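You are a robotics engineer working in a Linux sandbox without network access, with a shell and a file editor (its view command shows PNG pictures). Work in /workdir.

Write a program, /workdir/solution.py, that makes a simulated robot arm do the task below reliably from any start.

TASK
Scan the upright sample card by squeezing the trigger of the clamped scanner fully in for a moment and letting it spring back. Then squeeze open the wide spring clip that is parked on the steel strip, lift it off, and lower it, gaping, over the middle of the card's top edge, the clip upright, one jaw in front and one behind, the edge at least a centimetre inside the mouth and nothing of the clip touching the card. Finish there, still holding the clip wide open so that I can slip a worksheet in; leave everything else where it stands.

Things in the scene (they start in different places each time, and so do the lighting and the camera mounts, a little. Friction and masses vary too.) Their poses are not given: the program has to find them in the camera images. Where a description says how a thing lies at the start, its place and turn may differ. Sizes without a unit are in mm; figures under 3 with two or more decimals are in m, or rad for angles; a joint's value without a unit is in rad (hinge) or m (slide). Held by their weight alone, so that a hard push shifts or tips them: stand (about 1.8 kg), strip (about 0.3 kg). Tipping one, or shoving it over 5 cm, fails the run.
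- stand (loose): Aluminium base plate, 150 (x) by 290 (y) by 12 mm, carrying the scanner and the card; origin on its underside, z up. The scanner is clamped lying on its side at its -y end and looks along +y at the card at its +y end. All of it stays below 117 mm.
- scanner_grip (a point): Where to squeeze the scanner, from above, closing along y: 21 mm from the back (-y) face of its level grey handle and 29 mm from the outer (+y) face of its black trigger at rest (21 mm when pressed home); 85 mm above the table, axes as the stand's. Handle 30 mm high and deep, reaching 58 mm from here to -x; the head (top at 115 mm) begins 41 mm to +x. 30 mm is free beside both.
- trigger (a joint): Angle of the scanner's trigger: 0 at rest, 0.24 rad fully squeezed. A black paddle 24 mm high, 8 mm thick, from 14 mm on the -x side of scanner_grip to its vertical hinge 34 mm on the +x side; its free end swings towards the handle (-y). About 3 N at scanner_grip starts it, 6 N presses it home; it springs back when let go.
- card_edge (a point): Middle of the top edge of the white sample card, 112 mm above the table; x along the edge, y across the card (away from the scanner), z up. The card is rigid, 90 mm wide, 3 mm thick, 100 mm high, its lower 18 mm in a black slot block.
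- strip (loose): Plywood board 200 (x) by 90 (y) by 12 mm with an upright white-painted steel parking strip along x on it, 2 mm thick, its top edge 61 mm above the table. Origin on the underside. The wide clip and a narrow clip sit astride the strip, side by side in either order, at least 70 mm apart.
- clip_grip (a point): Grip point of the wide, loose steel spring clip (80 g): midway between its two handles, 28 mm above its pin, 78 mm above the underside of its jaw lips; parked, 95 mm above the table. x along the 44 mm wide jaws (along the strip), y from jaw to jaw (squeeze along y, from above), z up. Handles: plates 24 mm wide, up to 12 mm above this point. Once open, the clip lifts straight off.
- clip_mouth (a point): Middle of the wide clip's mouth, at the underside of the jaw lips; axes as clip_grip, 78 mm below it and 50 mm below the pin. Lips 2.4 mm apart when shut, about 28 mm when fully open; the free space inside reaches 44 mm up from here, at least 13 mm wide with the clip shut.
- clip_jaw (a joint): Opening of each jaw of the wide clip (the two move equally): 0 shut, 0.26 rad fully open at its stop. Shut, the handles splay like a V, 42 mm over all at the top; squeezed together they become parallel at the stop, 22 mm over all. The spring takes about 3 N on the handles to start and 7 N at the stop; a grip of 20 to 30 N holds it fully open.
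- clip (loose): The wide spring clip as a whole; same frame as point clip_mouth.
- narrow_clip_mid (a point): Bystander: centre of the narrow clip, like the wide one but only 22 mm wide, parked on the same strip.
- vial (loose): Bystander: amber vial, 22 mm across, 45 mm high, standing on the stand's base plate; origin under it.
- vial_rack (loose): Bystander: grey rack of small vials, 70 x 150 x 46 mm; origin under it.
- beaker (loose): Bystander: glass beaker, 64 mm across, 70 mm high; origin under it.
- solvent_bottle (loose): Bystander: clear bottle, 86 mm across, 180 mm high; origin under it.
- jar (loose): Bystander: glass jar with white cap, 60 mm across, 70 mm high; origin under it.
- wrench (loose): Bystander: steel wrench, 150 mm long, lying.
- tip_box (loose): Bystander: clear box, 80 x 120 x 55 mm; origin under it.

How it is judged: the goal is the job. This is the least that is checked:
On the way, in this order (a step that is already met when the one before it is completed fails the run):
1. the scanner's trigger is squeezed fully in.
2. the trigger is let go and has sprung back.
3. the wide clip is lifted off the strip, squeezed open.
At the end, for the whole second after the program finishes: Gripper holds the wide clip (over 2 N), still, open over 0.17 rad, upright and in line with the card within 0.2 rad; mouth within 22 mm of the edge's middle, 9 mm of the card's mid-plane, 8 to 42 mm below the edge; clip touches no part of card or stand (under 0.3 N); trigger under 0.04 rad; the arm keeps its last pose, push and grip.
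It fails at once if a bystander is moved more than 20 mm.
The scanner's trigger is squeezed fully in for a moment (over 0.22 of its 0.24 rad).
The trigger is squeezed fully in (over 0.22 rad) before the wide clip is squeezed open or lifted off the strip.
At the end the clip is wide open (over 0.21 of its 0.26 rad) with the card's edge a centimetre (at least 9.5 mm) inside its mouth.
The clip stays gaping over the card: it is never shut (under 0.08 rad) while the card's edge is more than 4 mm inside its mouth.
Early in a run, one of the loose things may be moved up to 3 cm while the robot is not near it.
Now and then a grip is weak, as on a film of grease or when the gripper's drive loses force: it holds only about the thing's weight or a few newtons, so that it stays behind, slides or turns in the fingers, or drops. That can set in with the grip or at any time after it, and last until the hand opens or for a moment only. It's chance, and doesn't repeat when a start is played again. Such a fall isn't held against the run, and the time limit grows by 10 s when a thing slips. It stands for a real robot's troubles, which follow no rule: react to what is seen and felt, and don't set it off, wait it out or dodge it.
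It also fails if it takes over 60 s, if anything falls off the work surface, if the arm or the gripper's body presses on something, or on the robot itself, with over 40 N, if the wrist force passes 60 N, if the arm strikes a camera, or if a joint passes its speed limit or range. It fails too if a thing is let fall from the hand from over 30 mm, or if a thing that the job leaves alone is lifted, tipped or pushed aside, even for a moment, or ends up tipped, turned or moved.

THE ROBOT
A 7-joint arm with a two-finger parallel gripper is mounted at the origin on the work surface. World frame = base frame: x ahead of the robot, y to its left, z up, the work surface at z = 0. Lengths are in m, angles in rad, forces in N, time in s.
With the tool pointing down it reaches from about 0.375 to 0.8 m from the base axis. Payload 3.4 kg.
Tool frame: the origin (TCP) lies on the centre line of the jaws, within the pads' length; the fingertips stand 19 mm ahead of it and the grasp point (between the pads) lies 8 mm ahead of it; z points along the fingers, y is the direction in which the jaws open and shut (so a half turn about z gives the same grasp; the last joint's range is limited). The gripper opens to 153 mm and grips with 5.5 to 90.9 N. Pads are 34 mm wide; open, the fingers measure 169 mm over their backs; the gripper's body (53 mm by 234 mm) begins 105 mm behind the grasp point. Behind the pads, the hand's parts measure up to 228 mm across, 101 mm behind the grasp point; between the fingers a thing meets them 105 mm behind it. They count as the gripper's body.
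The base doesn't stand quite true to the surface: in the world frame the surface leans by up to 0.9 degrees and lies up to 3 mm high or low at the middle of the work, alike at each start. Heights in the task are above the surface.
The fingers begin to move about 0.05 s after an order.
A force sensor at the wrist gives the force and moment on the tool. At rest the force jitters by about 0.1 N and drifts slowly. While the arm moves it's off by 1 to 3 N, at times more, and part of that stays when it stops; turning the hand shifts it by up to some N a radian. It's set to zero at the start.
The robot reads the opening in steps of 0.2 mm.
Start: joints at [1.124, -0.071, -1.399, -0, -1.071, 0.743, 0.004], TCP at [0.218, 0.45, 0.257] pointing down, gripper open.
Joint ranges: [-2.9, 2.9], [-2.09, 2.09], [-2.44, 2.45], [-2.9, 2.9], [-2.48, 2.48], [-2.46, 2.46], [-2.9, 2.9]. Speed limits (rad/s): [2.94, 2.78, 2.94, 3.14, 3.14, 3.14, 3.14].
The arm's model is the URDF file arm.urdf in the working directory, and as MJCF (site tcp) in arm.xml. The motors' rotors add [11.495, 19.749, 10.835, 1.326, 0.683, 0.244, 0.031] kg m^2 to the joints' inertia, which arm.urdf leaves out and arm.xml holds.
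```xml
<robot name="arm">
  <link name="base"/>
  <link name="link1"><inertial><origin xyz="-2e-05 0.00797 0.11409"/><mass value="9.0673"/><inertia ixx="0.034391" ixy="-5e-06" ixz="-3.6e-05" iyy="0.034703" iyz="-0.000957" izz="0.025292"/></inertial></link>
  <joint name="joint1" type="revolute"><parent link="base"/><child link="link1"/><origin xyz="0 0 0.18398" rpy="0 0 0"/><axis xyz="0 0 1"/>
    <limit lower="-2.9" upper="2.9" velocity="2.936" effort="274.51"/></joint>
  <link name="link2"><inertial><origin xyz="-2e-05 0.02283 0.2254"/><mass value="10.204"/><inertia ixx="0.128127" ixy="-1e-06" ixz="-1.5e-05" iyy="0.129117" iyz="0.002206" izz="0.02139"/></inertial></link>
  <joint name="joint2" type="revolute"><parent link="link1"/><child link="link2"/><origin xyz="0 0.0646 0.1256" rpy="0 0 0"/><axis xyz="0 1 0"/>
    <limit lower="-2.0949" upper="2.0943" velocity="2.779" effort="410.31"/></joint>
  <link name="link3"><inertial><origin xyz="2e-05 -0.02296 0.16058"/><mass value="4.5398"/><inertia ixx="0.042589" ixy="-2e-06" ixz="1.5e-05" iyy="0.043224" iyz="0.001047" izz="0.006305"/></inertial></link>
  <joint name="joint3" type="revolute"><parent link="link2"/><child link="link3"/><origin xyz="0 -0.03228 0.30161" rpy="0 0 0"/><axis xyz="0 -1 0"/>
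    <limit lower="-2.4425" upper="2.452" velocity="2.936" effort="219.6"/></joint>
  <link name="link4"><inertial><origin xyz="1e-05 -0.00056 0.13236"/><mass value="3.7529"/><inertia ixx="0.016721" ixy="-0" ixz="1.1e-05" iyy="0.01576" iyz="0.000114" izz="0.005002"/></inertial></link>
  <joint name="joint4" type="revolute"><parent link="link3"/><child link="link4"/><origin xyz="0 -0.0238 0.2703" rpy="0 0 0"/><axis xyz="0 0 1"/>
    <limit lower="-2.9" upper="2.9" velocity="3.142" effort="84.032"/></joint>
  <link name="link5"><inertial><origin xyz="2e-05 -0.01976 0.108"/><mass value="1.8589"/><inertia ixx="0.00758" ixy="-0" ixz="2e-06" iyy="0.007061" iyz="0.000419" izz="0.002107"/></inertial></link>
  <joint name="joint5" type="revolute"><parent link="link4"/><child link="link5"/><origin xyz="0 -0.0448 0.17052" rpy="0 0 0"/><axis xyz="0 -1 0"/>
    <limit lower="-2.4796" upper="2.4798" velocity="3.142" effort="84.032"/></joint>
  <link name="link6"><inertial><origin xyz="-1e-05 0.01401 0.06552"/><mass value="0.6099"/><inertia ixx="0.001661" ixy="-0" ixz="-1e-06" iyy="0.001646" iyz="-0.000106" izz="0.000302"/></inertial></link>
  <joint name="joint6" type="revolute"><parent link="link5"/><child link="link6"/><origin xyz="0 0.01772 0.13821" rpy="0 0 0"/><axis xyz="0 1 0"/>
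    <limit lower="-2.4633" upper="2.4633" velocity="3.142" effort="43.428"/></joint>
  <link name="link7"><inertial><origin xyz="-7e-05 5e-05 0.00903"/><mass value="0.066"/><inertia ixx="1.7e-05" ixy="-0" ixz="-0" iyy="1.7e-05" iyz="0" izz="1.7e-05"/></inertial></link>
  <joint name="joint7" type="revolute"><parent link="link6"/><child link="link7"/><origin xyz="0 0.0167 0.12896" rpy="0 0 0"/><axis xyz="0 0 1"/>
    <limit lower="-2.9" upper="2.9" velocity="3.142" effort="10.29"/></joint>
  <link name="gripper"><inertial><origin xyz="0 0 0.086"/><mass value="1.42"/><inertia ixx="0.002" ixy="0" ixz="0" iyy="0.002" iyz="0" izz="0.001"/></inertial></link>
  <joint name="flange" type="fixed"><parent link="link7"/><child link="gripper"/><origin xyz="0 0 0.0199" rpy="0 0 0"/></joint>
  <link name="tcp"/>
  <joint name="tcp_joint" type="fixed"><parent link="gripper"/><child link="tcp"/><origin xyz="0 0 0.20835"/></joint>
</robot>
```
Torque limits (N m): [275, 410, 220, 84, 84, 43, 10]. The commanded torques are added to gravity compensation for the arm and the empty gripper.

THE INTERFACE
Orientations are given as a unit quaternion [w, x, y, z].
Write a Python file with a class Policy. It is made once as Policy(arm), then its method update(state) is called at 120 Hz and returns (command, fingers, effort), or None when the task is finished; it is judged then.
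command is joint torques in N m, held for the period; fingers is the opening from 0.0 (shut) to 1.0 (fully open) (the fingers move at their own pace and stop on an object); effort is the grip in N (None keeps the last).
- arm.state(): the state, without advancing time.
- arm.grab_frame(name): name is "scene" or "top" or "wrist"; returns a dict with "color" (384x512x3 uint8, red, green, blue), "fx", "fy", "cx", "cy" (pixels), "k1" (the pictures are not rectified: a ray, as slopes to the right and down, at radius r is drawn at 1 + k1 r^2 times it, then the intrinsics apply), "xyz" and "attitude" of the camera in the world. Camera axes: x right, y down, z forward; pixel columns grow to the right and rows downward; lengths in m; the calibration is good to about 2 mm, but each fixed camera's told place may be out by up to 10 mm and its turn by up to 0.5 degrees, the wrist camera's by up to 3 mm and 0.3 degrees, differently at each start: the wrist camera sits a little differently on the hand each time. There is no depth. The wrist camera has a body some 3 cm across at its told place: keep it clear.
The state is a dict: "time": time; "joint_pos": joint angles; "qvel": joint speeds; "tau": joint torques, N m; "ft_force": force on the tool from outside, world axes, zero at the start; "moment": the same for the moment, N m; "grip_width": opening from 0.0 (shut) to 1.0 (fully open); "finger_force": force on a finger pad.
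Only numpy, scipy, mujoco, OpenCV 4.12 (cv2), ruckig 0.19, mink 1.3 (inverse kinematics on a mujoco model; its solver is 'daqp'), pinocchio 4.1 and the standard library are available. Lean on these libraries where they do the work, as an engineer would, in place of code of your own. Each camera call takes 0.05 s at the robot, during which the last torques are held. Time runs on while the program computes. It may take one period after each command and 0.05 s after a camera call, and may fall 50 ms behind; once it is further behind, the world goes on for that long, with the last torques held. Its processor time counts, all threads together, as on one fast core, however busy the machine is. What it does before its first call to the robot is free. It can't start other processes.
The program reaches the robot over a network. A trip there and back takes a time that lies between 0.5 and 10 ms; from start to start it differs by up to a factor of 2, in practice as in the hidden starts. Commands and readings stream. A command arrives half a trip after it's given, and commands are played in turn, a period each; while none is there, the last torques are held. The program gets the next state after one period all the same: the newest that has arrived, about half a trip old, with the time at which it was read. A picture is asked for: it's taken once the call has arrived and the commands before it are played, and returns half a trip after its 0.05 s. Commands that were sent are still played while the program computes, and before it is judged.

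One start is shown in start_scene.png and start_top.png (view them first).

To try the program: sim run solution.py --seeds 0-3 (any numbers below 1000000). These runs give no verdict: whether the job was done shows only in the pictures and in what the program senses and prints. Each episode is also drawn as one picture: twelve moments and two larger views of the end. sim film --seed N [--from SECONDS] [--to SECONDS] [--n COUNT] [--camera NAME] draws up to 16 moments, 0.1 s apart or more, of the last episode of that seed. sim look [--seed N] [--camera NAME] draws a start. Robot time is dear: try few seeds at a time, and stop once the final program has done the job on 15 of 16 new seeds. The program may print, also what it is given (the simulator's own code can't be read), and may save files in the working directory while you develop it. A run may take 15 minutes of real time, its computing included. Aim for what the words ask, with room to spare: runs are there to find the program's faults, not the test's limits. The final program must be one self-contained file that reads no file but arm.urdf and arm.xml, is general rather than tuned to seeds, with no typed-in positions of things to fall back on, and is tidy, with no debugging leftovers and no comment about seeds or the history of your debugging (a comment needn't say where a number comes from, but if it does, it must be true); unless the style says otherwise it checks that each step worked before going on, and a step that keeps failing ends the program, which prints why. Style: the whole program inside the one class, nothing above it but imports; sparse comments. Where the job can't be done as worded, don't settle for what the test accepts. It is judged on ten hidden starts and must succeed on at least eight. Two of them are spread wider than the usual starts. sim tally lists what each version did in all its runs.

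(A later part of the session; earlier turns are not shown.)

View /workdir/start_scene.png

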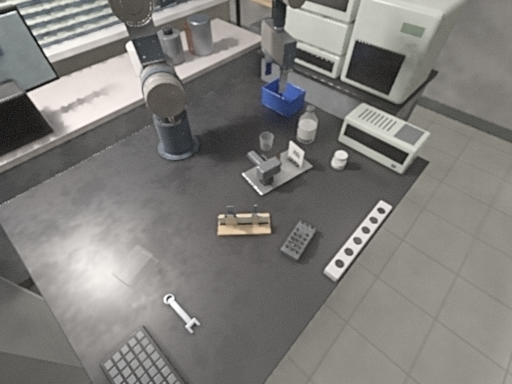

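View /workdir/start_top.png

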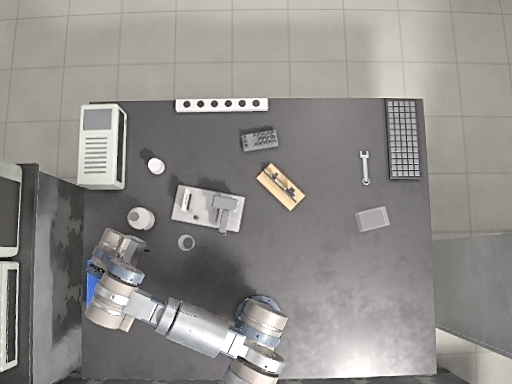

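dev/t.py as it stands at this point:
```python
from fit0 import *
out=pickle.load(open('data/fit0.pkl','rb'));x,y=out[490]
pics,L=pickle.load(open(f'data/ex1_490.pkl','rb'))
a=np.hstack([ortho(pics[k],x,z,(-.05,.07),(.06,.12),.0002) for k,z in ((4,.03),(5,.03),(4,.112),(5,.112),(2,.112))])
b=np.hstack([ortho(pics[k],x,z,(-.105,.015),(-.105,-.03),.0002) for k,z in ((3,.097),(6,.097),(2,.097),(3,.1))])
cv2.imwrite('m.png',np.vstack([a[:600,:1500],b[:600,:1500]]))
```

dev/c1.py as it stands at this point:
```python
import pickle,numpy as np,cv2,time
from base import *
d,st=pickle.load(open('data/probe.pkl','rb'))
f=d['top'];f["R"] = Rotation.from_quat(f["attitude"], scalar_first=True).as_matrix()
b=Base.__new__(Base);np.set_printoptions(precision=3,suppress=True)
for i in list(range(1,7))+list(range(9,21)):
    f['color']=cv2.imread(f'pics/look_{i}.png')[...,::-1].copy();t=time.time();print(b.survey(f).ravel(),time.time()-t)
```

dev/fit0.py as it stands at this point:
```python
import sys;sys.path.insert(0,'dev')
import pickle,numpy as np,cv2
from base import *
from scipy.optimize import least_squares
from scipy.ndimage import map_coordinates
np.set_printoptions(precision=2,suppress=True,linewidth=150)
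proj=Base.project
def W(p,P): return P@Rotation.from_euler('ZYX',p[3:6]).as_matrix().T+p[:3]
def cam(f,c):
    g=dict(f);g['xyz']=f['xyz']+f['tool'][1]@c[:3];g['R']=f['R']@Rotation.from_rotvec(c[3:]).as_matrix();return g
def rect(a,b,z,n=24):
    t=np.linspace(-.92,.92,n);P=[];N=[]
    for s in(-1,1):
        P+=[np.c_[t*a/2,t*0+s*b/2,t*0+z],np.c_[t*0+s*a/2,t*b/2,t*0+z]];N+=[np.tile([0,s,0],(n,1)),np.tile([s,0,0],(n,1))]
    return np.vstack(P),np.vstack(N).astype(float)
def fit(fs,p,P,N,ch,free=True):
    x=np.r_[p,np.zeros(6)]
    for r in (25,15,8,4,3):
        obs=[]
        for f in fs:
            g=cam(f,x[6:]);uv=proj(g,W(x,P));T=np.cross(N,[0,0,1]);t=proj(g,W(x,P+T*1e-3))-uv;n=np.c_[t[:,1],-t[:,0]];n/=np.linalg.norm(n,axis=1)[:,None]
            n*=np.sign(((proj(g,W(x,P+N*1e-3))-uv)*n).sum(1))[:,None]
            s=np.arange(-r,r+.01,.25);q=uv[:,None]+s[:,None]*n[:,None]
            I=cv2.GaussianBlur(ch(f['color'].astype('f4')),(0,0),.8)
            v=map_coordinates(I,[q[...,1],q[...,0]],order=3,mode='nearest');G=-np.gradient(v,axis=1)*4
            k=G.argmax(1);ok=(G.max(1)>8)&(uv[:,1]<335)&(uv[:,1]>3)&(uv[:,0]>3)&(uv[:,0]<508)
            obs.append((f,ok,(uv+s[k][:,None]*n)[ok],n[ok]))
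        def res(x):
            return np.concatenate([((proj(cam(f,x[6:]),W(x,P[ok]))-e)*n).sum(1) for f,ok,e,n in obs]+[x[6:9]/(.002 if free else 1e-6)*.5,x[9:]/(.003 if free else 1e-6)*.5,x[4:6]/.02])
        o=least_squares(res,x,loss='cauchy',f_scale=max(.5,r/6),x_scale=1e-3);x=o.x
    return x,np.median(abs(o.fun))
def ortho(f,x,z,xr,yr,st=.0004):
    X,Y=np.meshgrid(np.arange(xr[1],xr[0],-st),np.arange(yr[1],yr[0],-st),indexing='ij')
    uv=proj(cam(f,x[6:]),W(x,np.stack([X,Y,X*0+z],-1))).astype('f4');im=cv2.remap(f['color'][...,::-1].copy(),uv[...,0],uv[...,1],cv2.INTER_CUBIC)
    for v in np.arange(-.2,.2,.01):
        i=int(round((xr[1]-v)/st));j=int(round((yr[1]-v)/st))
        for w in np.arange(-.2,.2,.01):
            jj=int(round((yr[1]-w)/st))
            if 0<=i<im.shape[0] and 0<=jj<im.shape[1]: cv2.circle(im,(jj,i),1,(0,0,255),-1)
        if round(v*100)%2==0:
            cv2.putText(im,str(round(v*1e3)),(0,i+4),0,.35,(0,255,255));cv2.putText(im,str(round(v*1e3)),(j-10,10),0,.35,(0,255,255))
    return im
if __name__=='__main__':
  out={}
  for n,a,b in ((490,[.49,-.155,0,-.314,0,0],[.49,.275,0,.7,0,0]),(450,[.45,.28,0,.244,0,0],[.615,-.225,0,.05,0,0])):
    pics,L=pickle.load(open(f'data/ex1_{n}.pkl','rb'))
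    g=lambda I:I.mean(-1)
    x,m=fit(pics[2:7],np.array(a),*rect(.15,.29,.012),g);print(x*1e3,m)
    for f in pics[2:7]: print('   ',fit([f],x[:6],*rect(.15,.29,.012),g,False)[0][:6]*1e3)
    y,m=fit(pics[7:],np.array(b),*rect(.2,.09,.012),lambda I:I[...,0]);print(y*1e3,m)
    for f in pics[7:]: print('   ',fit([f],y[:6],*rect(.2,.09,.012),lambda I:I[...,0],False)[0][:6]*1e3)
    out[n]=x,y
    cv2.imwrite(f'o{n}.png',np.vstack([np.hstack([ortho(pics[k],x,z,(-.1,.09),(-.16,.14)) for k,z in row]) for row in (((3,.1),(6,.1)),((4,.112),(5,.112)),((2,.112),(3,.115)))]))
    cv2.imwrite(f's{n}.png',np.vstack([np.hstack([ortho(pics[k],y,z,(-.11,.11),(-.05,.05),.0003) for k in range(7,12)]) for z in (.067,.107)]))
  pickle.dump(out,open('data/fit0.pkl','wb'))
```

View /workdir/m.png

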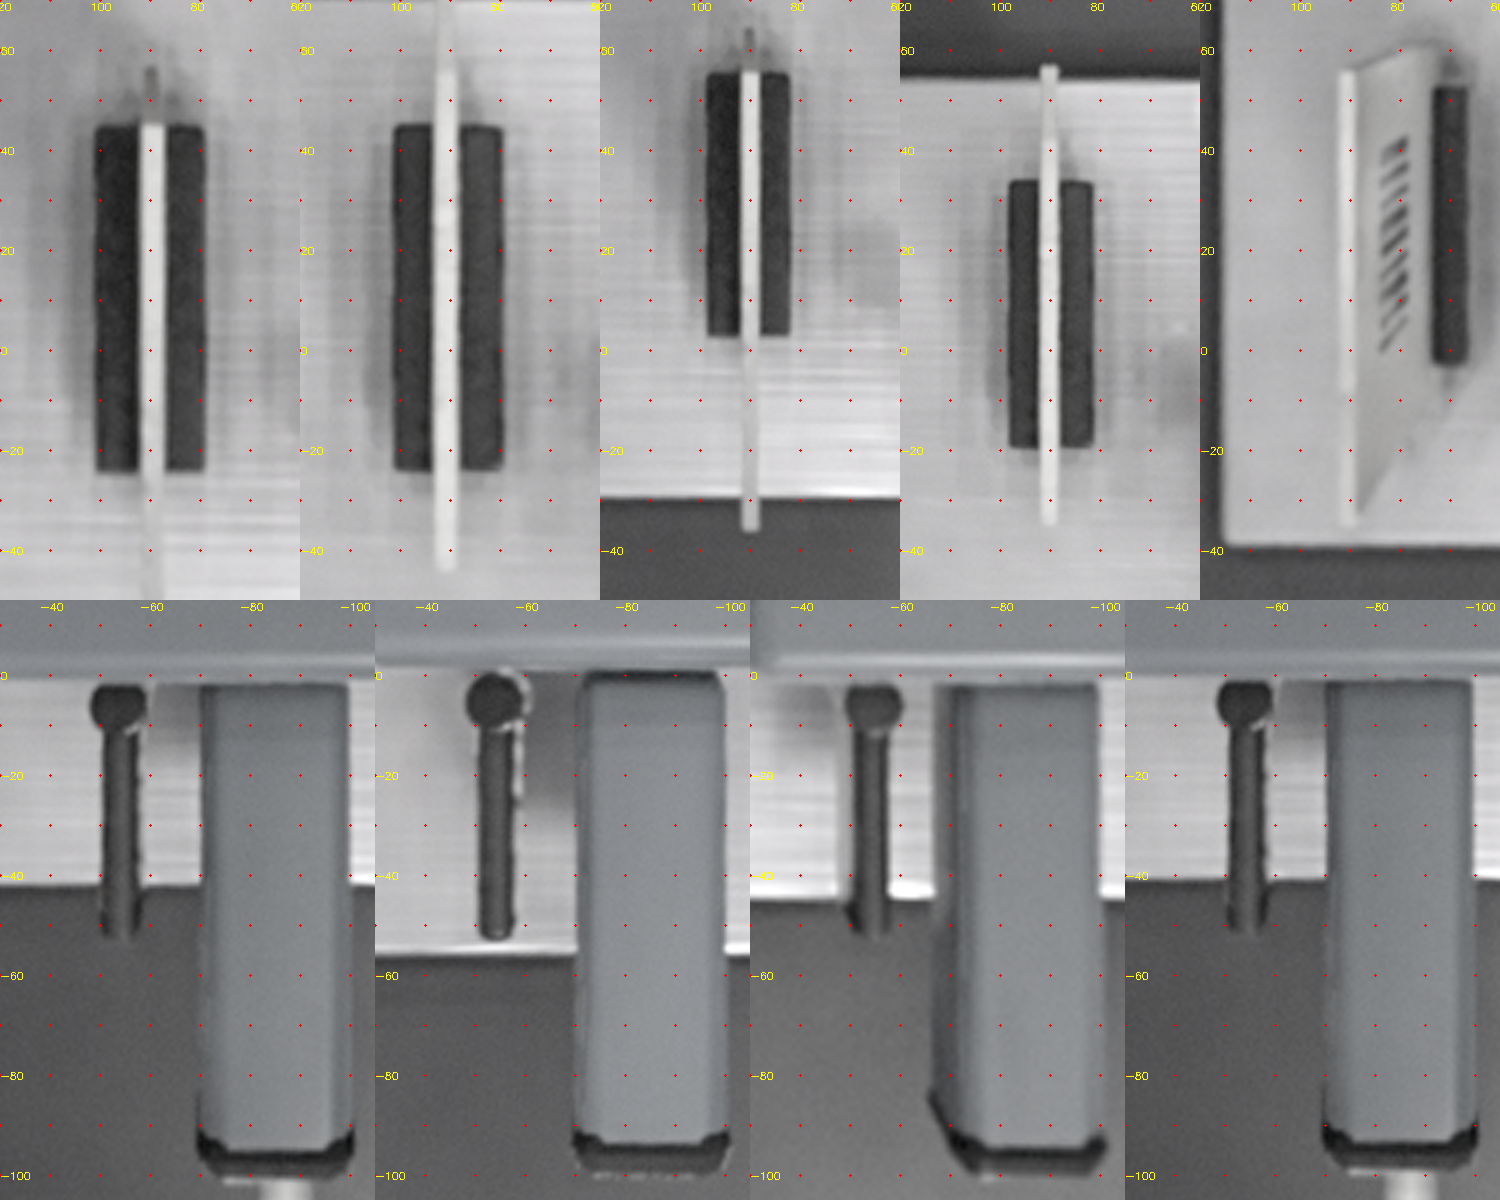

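```bash
cd /workdir; cat > solution.py <<'E'
import cv2
import mink
import mujoco
import numpy as np
import ruckig
from scipy.ndimage import map_coordinates
from scipy.optimize import least_squares
from scipy.spatial.transform import Rotation


class Policy:
    """Squeezes the scanner's trigger, then holds the wide clip open over the card's edge.

    The job is a generator that is stepped once per control period. Poses, of the hand
    and of things, are [x, y, z, yaw, pitch, roll]; the hand's has zero angles when it
    points down with its camera on the +x side.
    """

    class Failure(Exception):
        pass

    class Slip(Exception):
        pass

    DT = 1 / 120
    STROKE = 0.153
    GRASP_AHEAD = 0.008
    KP = np.array([6000, 9000, 5500, 800, 700, 250, 28.0])
    KD = np.array([450, 720, 420, 52, 36, 13, 1.3])
    INTEGRAL_MAX = np.array([20, 25, 20, 8, 8, 4, 1.5])

    # Top faces in a thing's own frame: x0, x1, y0, y1, z, side height, +1 bright or -1 dark.
    # Where the parts sit on the stand was measured in wrist pictures.
    FACES = {
        "stand": [
            (-0.075, 0.075, -0.145, 0.145, 0.012, 0.012, 1),  # plate
            (-0.025, 0.045, 0.079, 0.101, 0.030, 0.018, -1),  # slot block
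            (-0.035, 0.055, 0.0885, 0.0915, 0.112, 0.082, 1),  # card
            (-0.053, -0.012, -0.058, -0.050, 0.097, 0.024, -1),  # trigger
        ],
        "strip": [(-0.100, 0.100, -0.045, 0.045, 0.012, 0.012, 1)],
    }
    SCANNER_GRIP = np.array([-0.0395, -0.079, 0.085])
    TRIGGER_HINGE = np.array([-0.0055, -0.054, 0.097])
    CARD_EDGE = np.array([0.010, 0.090, 0.112])
    CLIP_GRIP_HEIGHT = 0.095
    CLIP_LENGTH = 0.078
    VIEW_HEIGHT = 0.24
    CAMERA_OUT = 0.082

    def __init__(self, arm):
        cv2.setNumThreads(1)
        self.model = mujoco.MjModel.from_xml_path("arm.xml")
        self.model.opt.gravity[:] = 0
        self.data = mujoco.MjData(self.model)
        self.ik = mink.Configuration(self.model)
        self.tool_task = mink.FrameTask("tcp", "site", 1.0, 0.5)
        self.posture_task = mink.PostureTask(self.model, [0, 2e-3, 2e-3, 2e-2, 2e-3, 2e-3, 0])
        self.limits = [mink.ConfigurationLimit(self.model, min_distance_from_limits=0.05)]
        self.otg = ruckig.Ruckig(6, self.DT)
        self.plan, self.step = ruckig.InputParameter(6), ruckig.OutputParameter(6)
        self.plan.synchronization = ruckig.Synchronization.Phase

        self.arm = arm
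        self.state = arm.state()
        self.ik.update(np.array(self.state["joint_pos"]))
        self.posture_task.set_target(self.ik.q)
        tool = self.ik.get_transform_frame_to_world("tcp", "site")
        turn = Rotation.from_matrix(tool.rotation().as_matrix() @ np.diag([-1.0, 1.0, -1.0]))
        self.hand = np.r_[tool.translation(), turn.as_euler("ZYX")]
        self.plan.current_position = self.hand
        self.aim(self.hand)
        self.joint_speed, self.integral = np.zeros(7), np.zeros(7)
        self.opening, self.effort = self.STROKE, 20.0
        self.mount = np.zeros(6)
        self.poses = {}
        self.script = self.job()

    def update(self, state):
        self.state = state
        try:
            next(self.script)
        except StopIteration:
            return None
        except self.Failure as reason:
            print(f"Stopped: {reason}")
            return None
        return self.torques(), self.opening / self.STROKE, self.effort

    # The job

    def job(self):
        yield from self.find_stand()
        yield from self.scan_card()
        yield from self.find_card()
        yield from self.find_strip()
        grip = yield from self.find_clip()
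        yield from self.grip_clip(grip)
        yield from self.carry_clip(grip)

    def find_stand(self):
        for _ in range(3):
            if not self.search("stand", self.picture("top")):
                yield from self.wait(0.3)
                continue
            first = yield from self.view("stand", [0.04 - self.CAMERA_OUT, 0, self.VIEW_HEIGHT + 0.02])
            if not self.search("stand", first, near=True):
                continue
            yield from self.refine("stand", [first])
            self.settle_ends(first)
            # A second view, a quarter turn round, shows how the camera really sits on the hand.
            second = yield from self.view("stand", [0, 0, self.VIEW_HEIGHT + 0.01], np.pi / 2)
            if (yield from self.refine("stand", [first, second], calibrate=True)):
                return
        raise self.Failure("the stand was not found")

    def scan_card(self):
        grip = self.SCANNER_GRIP + [-0.012, 0, self.GRASP_AHEAD + 0.002]
        for _ in range(3):
            frame = yield from self.view("stand", [-0.04, -0.06, 0.21])
            yield from self.refine("stand", [frame])
            self.opening = 0.074
            yield from self.move(self.hand_at("stand", grip + [0, 0.004, 0.05]))
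            yield from self.wait(0.2)
            yield from self.move(self.hand_at("stand", grip + [0, 0.004, 0]), 0.12)
            yield from self.wait(0.2)
            self.picture()
            self.effort = 25.0
            zero = self.force()
            across = self.turn(self.poses["stand"])[:, 1]
            give = 0.0
            for k in range(200):
                self.opening = max(self.opening - (0.04 if self.opening > 0.054 else 0.02) * self.DT, 0.03)
                push = (self.force() - zero) @ across
                give += 0.001 * (push - np.clip(push, -1, 1)) * self.DT
                follow = np.clip((self.width() - 0.042) / 2, 0, 0.004)
                self.aim(self.hand_at("stand", grip + [0, follow + give, 0]))
                yield
            print("squeezed", self.width(), self.state["finger_force"], give)
            self.picture()
            for k in range(100):
                self.opening = min(max(self.opening, self.width()) + 0.04 * self.DT, 0.074)
                follow = np.clip((self.width() - 0.042) / 2, 0, 0.004)
                self.aim(self.hand_at("stand", grip + [0, follow + give, 0]))
                yield
            yield from self.wait(0.2)
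            self.picture()
            yield from self.move(self.hand_at("stand", grip + [0, 0.004, 0.11]))
            return

    def find_card(self):
        self.opening = self.STROKE
        frame = yield from self.view("stand", [-0.05, self.CARD_EDGE[1], self.VIEW_HEIGHT - 0.01])
        if not (yield from self.refine("stand", [frame])):
            raise self.Failure("the card was not found")

    def find_strip(self):
        self.search("strip", self.top)
        self.poses["strip"][4:] = 0
        frame = yield from self.view("strip", [0.02 - self.CAMERA_OUT, 0, self.VIEW_HEIGHT - 0.01])
        self.search("strip", frame, near=True)
        yield from self.refine("strip", [frame])
        self.first = frame

    def find_clip(self):
        second = yield from self.view("strip", [-self.CAMERA_OUT, 0, 0.2])
        yield from self.refine("strip", [self.first, second])
        along = self.clip_along_strip([self.first, second])
        return np.array([along, 0, self.CLIP_GRIP_HEIGHT + self.GRASP_AHEAD - 0.002])

    def grip_clip(self, grip):
        self.opening = 0.07
        yield from self.move(self.hand_at("strip", grip + [0, 0, 0.05]))
        yield from self.wait(0.2)
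        self.picture()
        yield from self.move(self.hand_at("strip", grip), 0.12)
        yield from self.wait(0.2)
        self.picture()
        self.effort = 28.0
        while self.opening > 0:
            self.opening = max(self.opening - 0.05 * self.DT, 0)
            yield
        yield from self.wait(0.2)
        print("clip", self.width(), self.state["finger_force"])
        self.picture()

    def carry_clip(self, grip):
        yield from self.move(self.hand_at("strip", grip + [0, 0, 0.06]), 0.2, 0.6)
        yield from self.wait(0.2)
        self.picture()
        yield from self.move(self.hand_at("strip", grip + [0, 0, 0.125]), 0.2, 0.6)
        level = self.CARD_EDGE + [0, 0, self.CLIP_LENGTH + self.GRASP_AHEAD - 0.002]
        yield from self.move(self.hand_at("stand", level + [0, 0, 0.03]), 0.35, 0.7)
        yield from self.wait(0.2)
        self.picture()
        yield from self.move(self.hand_at("stand", level + [0, 0, -0.022]), 0.06, 0.4)
        yield from self.wait(0.3)
        self.picture()
        self.picture("scene")
        yield from self.wait(0.3)

    # Motion

    def torques(self):
        self.arrived = self.otg.update(self.plan, self.step) != ruckig.Result.Working
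        self.step.pass_to_input(self.plan)
        self.hand = np.array(self.step.new_position)
        turn = mink.SO3.from_matrix(self.turn(self.hand) @ np.diag([-1.0, 1.0, -1.0]))
        self.tool_task.set_target(mink.SE3.from_rotation_and_translation(turn, self.hand[:3]))
        speed = mink.solve_ik(self.ik, [self.tool_task, self.posture_task], self.DT, "daqp", 1e-3,
                              limits=self.limits)
        speed /= max(1.0, np.abs(speed).max() / 2.2)
        error = self.ik.q - self.state["joint_pos"]
        speed_error = self.joint_speed - self.state["qvel"]
        self.ik.integrate_inplace(speed, self.DT)
        self.data.qpos[:], self.data.qvel[:] = self.ik.q, speed
        self.data.qacc[:] = np.clip((speed - self.joint_speed) / self.DT, -8, 8)
        mujoco.mj_inverse(self.model, self.data)
        self.joint_speed = speed
        self.integral = np.clip(self.integral + 4 * self.KP * error * self.DT,
                                -self.INTEGRAL_MAX, self.INTEGRAL_MAX)
        return self.data.qfrc_inverse + self.KP * error + self.KD * speed_error + self.integral

    def aim(self, goal, speed=0.45, acceleration=1.2):
        scale = np.array([1, 1, 1, 3.0, 2, 2])
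        self.plan.target_position = goal
        self.plan.max_velocity = speed * scale
        self.plan.max_acceleration = acceleration * scale
        self.plan.max_jerk = 6 * acceleration * scale
        self.arrived = False

    def move(self, goal, speed=0.45, acceleration=1.2):
        self.aim(goal, speed, acceleration)
        while not self.arrived:
            yield

    def wait(self, seconds):
        for _ in range(round(seconds / self.DT)):
            yield

    def hand_at(self, thing, point, turn=0.0):
        """The hand pointing down at a point of a thing, with the wrist wound the least."""
        pose = self.poses[thing]
        place = self.to_world(pose, np.asarray(point))
        outward = np.arctan2(place[1], place[0])
        yaw = outward + (pose[3] + turn - outward + np.pi / 2) % np.pi - np.pi / 2
        return np.r_[place, yaw, 0, 0]

    def width(self):
        return self.state["grip_width"] * self.STROKE

    def force(self):
        return np.array(self.state["ft_force"])

    # Vision

    @staticmethod
    def turn(pose):
        return Rotation.from_euler("ZYX", pose[3:6]).as_matrix()

    def to_world(self, pose, points):
        return points @ self.turn(pose).T + pose[:3]

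    def view(self, thing, point, turn=0.0):
        yield from self.move(self.hand_at(thing, point, turn))
        yield from self.wait(0.15)
        return self.picture()

    def picture(self, camera="wrist"):
        frame = dict(self.arm.grab_frame(camera), camera=camera)
        frame["turn"] = Rotation.from_quat(frame["attitude"], scalar_first=True).as_matrix()
        frame["log"] = cv2.GaussianBlur(np.log(frame["color"].astype("f4") + 20), (0, 0), 0.7)
        if camera == "top":
            self.top = frame
        return frame

    def project(self, frame, points, mount=None):
        seen = (points - frame["xyz"]) @ frame["turn"]
        if frame["camera"] == "wrist":
            mount = self.mount if mount is None else mount
            seen = (seen - mount[:3]) @ Rotation.from_rotvec(mount[3:]).as_matrix()
        slope = seen[..., :2] / seen[..., 2:]
        slope = slope * (1 + frame["k1"] * (slope**2).sum(-1, keepdims=True))
        return slope * [frame["fx"], frame["fy"]] + [frame["cx"], frame["cy"]]

    @staticmethod
    def sample(image, pixels):
        return map_coordinates(image, [pixels[..., 1], pixels[..., 0]], order=1, mode="nearest")

    def search(self, thing, frame, near=False):
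        """Finds a thing's base plate as a bright rectangle, near its last pose or anywhere in reach."""
        x0, x1, y0, y1, height = self.FACES[thing][0][:5]
        size = (x1 - x0, y1 - y0)
        if near:
            pose, cell = self.poses[thing], 0.003
            xs, ys = (c + np.arange(-0.23, 0.23, cell) for c in pose[:2])
            yaws = pose[3] + np.radians(np.arange(-20, 21, 2))
        else:
            pose, cell = np.zeros(6), 0.005
            xs, ys = np.arange(0.1, 1.0, cell), np.arange(-0.75, 0.75, cell)
            yaws = np.radians(np.arange(-90, 90, 4))
        x, y = np.meshgrid(xs, ys, indexing="ij")
        pixels = self.project(frame, np.stack([x, y, np.full_like(x, pose[2] + height)], -1)).astype("f4")
        plan = cv2.remap(frame["log"], pixels, None, cv2.INTER_LINEAR, borderMode=cv2.BORDER_REPLICATE)
        wooden = cv2.blur(plan[..., 0] - plan[..., 2], (round(0.08 / cell),) * 2)
        wooden = wooden - np.median(wooden) > 0.09
        allowed = wooden if thing == "strip" else ~wooden
        if not near:
            allowed = allowed & (np.hypot(x, y) > 0.3) & (np.hypot(x, y) < 0.85)
        slope = np.array(np.gradient(cv2.GaussianBlur(plan[..., 0], (0, 0), 1.0)))
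        slope /= np.maximum(np.hypot(*slope), 0.04)
        pad, best = 60, (0.0,)
        for yaw in yaws:
            axes = np.array([[np.cos(yaw), np.sin(yaw)], [-np.sin(yaw), np.cos(yaw)]], "f4")
            sides = []
            for k in (0, 1):
                rise = np.tensordot(axes[k], slope, 1)
                rise = np.pad(rise * np.abs(rise), pad)
                along = np.linspace(-0.45, 0.45, 10)[:, None] * size[1 - k] * axes[1 - k]
                for sign in (-1, 1):
                    shifts = np.rint((along + sign * size[k] / 2 * axes[k]) / cell + pad).astype(int)
                    sides.append(-sign * sum(rise[i:i + len(xs), j:j + len(ys)] for i, j in shifts) / 10)
            score = (np.mean(sides, 0) + np.min(sides, 0)) / 2 * allowed
            i = score.argmax()
            best = max(best, (score.flat[i], x.flat[i], y.flat[i], yaw))
        print("search", thing, np.round(best, 3))
        if best[0] < 0.4:
            return False
        self.poses[thing] = np.r_[best[1:3], pose[2], best[3], pose[4:]]
        return True

    def outline(self, thing, frame):
        """Points on the top faces' edges whose side faces are out of sight, with the way to the bright side."""
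        pose = self.poses[thing]
        eye = (frame["xyz"] - pose[:3]) @ self.turn(pose)
        rows = []
        for part, (x0, x1, y0, y1, z, side, sign) in enumerate(self.FACES[thing]):
            corners = np.array([[x0, y0, z], [x1, y0, z], [x1, y1, z], [x0, y1, z]])
            for a, b in zip(corners, np.roll(corners, -1, 0)):
                length = np.linalg.norm(b - a)
                outward = np.cross(b - a, [0, 0, 1]) / length
                if length > 0.02 and (eye - a) @ outward * side / (eye[2] - z) < 0.0008:
                    for share in np.linspace(0.08, 0.92, 6 + int(length / 0.012)):
                        rows.append(np.r_[a + share * (b - a), (b - a) / length, -sign * outward, part])
        rows = np.array(rows)
        return rows[:, :3], rows[:, 3:6], rows[:, 6:9], rows[:, 9]

    def edge_profiles(self, frame, pose, points, tangents, ways, offsets):
        """Brightness slope across model edges at pixel offsets; also the edges' pixels and normals."""
        pixels, ahead, aside = (self.project(frame, self.to_world(pose, points + 0.001 * shift))
                                for shift in (0, tangents, ways))
        normals = (ahead - pixels)[..., ::-1] * [1, -1]
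        normals /= np.linalg.norm(normals, axis=-1, keepdims=True)
        normals *= np.sign((normals * (aside - pixels)).sum(-1, keepdims=True))
        line = pixels[..., None, :] + offsets[:, None] * normals[..., None, :]
        red, half = frame["color"][..., 0].astype("f4"), 0.7 * normals[..., None, :]
        after, before = self.sample(red, line + half), self.sample(red, line - half)
        scale = (after + before).mean(-1, keepdims=True) / 2 + 20
        return (after - before) / scale, pixels, normals

    def refine(self, thing, frames, calibrate=False):
        """Fits a thing's pose, and if asked the camera's mounting, to its edges; True if they match."""
        outlines = [self.outline(thing, frame) for frame in frames]
        start = self.poses[thing].copy()
        for reach in (8, 4, 2.5):
            offsets = np.arange(-reach, reach + 0.1, 0.25)
            matches, count = [], 0
            for frame, (points, tangents, ways, _) in zip(frames, outlines):
                slopes, pixels, normals = self.edge_profiles(frame, self.poses[thing], points, tangents, ways, offsets)
                inside = ((pixels > 4) & (pixels < [508, 335])).all(1)
                found = inside & (slopes.max(1) > 0.08)
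                weights = np.maximum(slopes - 0.7 * slopes.max(1, keepdims=True), 0)[found]
                weights *= np.abs(offsets - offsets[weights.argmax(1)][:, None]) < 1.6
                edges = pixels[found] + (weights @ offsets / weights.sum(1))[:, None] * normals[found]
                matches.append((frame, points[found], edges, normals[found]))
                count += inside.sum()

            def residuals(x):
                mount = x[6:] if calibrate else self.mount
                gaps = [((self.project(frame, self.to_world(x, points), mount) - edges) * normals).sum(1)
                        for frame, points, edges, normals in matches]
                return np.concatenate(gaps + [(x[2:3] - start[2]) / 0.004, (x[4:6] - start[4:]) / 0.01,
                                              mount / 0.004])

            guess = np.r_[self.poses[thing], self.mount] if calibrate else self.poses[thing]
            fit = least_squares(residuals, guess, loss="cauchy", f_scale=reach / 4, x_scale=0.001, max_nfev=6)
            self.poses[thing] = fit.x[:6]
            if calibrate:
                self.mount = fit.x[6:]
            yield
        share = (np.abs(fit.fun[:-9]) < 1).sum() / max(count, 1)
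        print("refine", thing, np.round(fit.x * 1000, 1), round(share, 2), count, round(self.state["time"], 2))
        return share > 0.5

    def settle_ends(self, frame):
        """Turns the stand's pose half round if its dark parts fit better that way."""
        parts = np.array([[np.linspace(x0, x1, 8), np.full(8, (y0 + y1) / 2), np.full(8, z)]
                          for x0, x1, y0, y1, z, _, sign in self.FACES["stand"] if sign < 0])
        points = parts.transpose(0, 2, 1).reshape(-1, 1, 3) + np.outer([-0.005, 0, 0.005], [0, 1, 0])
        pose = self.poses["stand"]
        poses = [pose, pose * [1, 1, 1, 1, -1, -1] + [0, 0, 0, np.pi, 0, 0]]
        shades = [self.sample(frame["log"][..., 1], self.project(frame, self.to_world(p, points))).min(1).mean()
                  for p in poses]
        print("ends", shades)
        self.poses["stand"] = poses[np.argmin(shades)]

    def clip_along_strip(self, frames):
        places = np.arange(-0.08, 0.0801, 0.0005)
        scores = []
        for handle, barrel in ((0.012, 0.025), (0.007, 0.014)):
            edges = []
            for s in (-1, 1):
                edges += [([s * handle, t * 0.012, 0.081], [s * handle, t * 0.020, 0.106], [1, 0, 0]) for t in (-1, 1)]
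                edges += [([s * barrel, -0.007, 0.068], [s * barrel, 0.007, 0.068], [1, 0, 0])]
            a, b, ways = (np.repeat(part, 5, 0) for part in np.array(edges).transpose(1, 0, 2))
            points = a + np.tile(np.linspace(0, 1, 5), len(edges))[:, None] * (b - a)
            points = points + np.outer(places, [1, 0, 0])[:, None]
            tangents = (b - a) / np.linalg.norm(b - a, axis=1, keepdims=True)
            slopes = [self.edge_profiles(frame, self.poses["strip"], points, tangents, ways, np.zeros(1))[0]
                      for frame in frames]
            scores.append(np.tanh(np.abs(slopes) / 0.25).mean((0, 2, 3)))
        pairs = np.add.outer(*scores) * (np.abs(np.subtract.outer(places, places)) > 0.06)
        wide, narrow = np.unravel_index(pairs.argmax(), pairs.shape)
        print("clips", places[wide], places[narrow], scores[0][wide], scores[1][narrow], scores[0][narrow], scores[1][wide])
        return places[wide]
E
cat > dev/t.py <<'E'
import sys;sys.path.insert(0,'.')
import pickle,numpy as np,time
from solution import Policy
class Arm:
    def __init__(s,pics): s.pics=pics;s.k=0
    def state(s): return pickle.load(open('data/probe.pkl','rb'))[1]
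    def grab_frame(s,n): return s.pics[s.k]
def run(g):
    t=time.process_time()
    try:
        while 1: next(g)
    except StopIteration as e: print('   t',time.process_time()-t);return e.value
for n in (490,450):
    a=Arm(pickle.load(open(f'data/ex1_{n}.pkl','rb'))[0]);P=Policy(a)
    def pic(k,c='wrist'): a.k=k;return P.picture(c)
    P.search('stand',pic(0,'top'));P.search('strip',pic(0,'top'))
    t=time.process_time();P.search('stand',pic(2),True);print(time.process_time()-t);run(P.refine('stand',[pic(2)]));P.settle_ends(pic(2))
    run(P.refine('stand',[pic(2),pic(5)],True));run(P.refine('stand',[pic(3)]));run(P.refine('stand',[pic(4)]));run(P.refine('stand',[pic(6)]))
    P.search('strip',pic(7),True);run(P.refine('strip',[pic(7)]));run(P.refine('strip',[pic(7),pic(8)]));P.clip_along_strip([pic(7),pic(8)])
import cv2
for i in list(range(1,7))+list(range(9,21)):
    a.pics[0]['color']=cv2.imread(f'pics/look_{i}.png')[...,::-1].copy();P.search('stand',pic(0,'top'));P.search('strip',pic(0,'top'))
E
python dev/t.py
```

```text
search stand [ 0.952  0.485 -0.155 -0.314]
search strip [0.961 0.49  0.28  0.663]
search stand [ 0.745  0.48  -0.154 -0.279]
0.024908649999999977
refine stand [ 480.9 -156.1   -1.7 -287.2    4.8    5.5] 0.79 136 0.02
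   t 0.02695583899999998
ends [np.float32(4.4992547), np.float32(5.0401645)]
refine stand [ 4.836e+02 -1.558e+02 -2.100e+00 -2.872e+02  1.650e+01  2.300e+00
 -2.400e+00 -1.900e+00 -8.000e-01  1.300e+00  2.700e+00  4.000e-01] 0.83 303 0.02
   t 0.05012569900000008
refine stand [ 483.4 -156.    -3.  -288.6   18.1   10.7] 0.7 114 0.02
   t 0.023095448999999935
refine stand [ 483.6 -156.3   -3.2 -285.9   18.3    6.9] 0.82 141 0.02
   t 0.02803939100000008
refine stand [ 483.4 -156.4   -0.6 -288.4  -44.6   11.3] 0.61 141 0.02
   t 0.026972540000000045
search strip [0.956 0.482 0.275 0.663]
refine strip [ 4.838e+02  2.770e+02  4.900e+00  6.569e+02 -1.000e-01  1.100e+00] 1.0 70 0.02
   t 0.017812527000000022
refine strip [483.9 276.9   4.4 656.2   0.9   2.7] 0.99 140 0.02
   t 0.03046482100000003
clips -0.03549999999999996 0.0375000000000001 0.47159234 0.38765308 0.041163 0.18114951
search stand [0.954 0.45  0.28  0.244]
search strip [ 0.877  0.615 -0.21   0.035]
search stand [0.721 0.457 0.263 0.279]
0.024285528999999695
refine stand [459.2 261.9   0.9 270.2 -37.1  10.3] 0.71 136 0.02
   t 0.024852509000000023
ends [np.float32(4.705813), np.float32(5.057584)]
refine stand [ 4.617e+02  2.627e+02  0.000e+00  2.726e+02  9.900e+00  1.060e+01
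  4.000e-01 -2.700e+00 -4.300e+00 -8.000e-01  1.100e+00  2.000e-01] 0.74 272 0.02
   t 0.053288000000000224
refine stand [462.3 260.9  -1.3 274.2  22.5   2.9] 0.57 145 0.02
   t 0.024407179000000223
refine stand [463.  261.1   4.2 271.4 -40.1   9.3] 0.75 125 0.02
   t 0.024998638999999656
refine stand [461.9 262.3   1.  271.3 -38.4  35.9] 0.53 134 0.02
   t 0.024984309999999788
search strip [ 0.864  0.625 -0.233  0.105]
refine strip [ 626.6 -235.5    2.2   76.5    5.2    0.8] 0.97 70 0.02
   t 0.017474305999999995
refine strip [ 626.6 -235.6    1.8   74.9    6.3    2.6] 0.92 140 0.02
   t 0.02868043000000009
clips 0.05550000000000012 -0.05799999999999998 0.35854653 0.43802732 0.10266659 0.08871706
search stand [ 0.968  0.475 -0.13  -0.314]
search strip [0.938 0.485 0.305 0.663]
search stand [0.953 0.45  0.28  0.244]
search strip [ 0.878  0.615 -0.21   0.035]
search stand [ 0.943  0.425 -0.105 -0.314]
search strip [ 0.963  0.54   0.14  -0.873]
search stand [0.958 0.52  0.175 0.035]
search strip [ 0.926  0.47  -0.175 -0.524]
search stand [ 0.958  0.48  -0.07  -0.314]
search strip [ 0.938  0.465  0.22  -0.244]
search stand [ 0.945  0.61   0.17  -0.105]
search strip [ 0.97   0.655 -0.23  -0.384]
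search stand [ 0.985  0.615 -0.175 -0.105]
search strip [ 0.936  0.645  0.195 -0.384]
search stand [ 0.953  0.555  0.29  -0.175]
search strip [ 0.939  0.57  -0.275  0.035]
search stand [ 0.985  0.54  -0.11   0.105]
search strip [ 0.97   0.58   0.15  -0.314]
search stand [0.983 0.505 0.275 0.175]
search strip [ 0.935  0.605 -0.225  0.105]
search stand [ 0.975  0.67  -0.145 -0.244]
search strip [ 0.956  0.61   0.095 -0.105]
search stand [ 0.947  0.435 -0.115 -0.314]
search strip [ 0.944  0.435  0.32  -0.175]
search stand [ 0.975  0.56   0.21  -0.244]
search strip [ 0.937  0.63  -0.145 -0.105]
search stand [ 0.975  0.47   0.22  -0.175]
search strip [ 0.926  0.505 -0.14  -0.593]
search stand [0.968 0.485 0.15  0.175]
search strip [ 0.929  0.665 -0.095  0.105]
search stand [ 0.977  0.51  -0.22  -0.314]
search strip [0.902 0.56  0.285 0.175]
search stand [ 0.95   0.45   0.285 -0.105]
search strip [ 0.929  0.545 -0.115  0.663]
search stand [ 0.981  0.6   -0.19  -0.105]
search strip [0.918 0.565 0.19  0.244]
```

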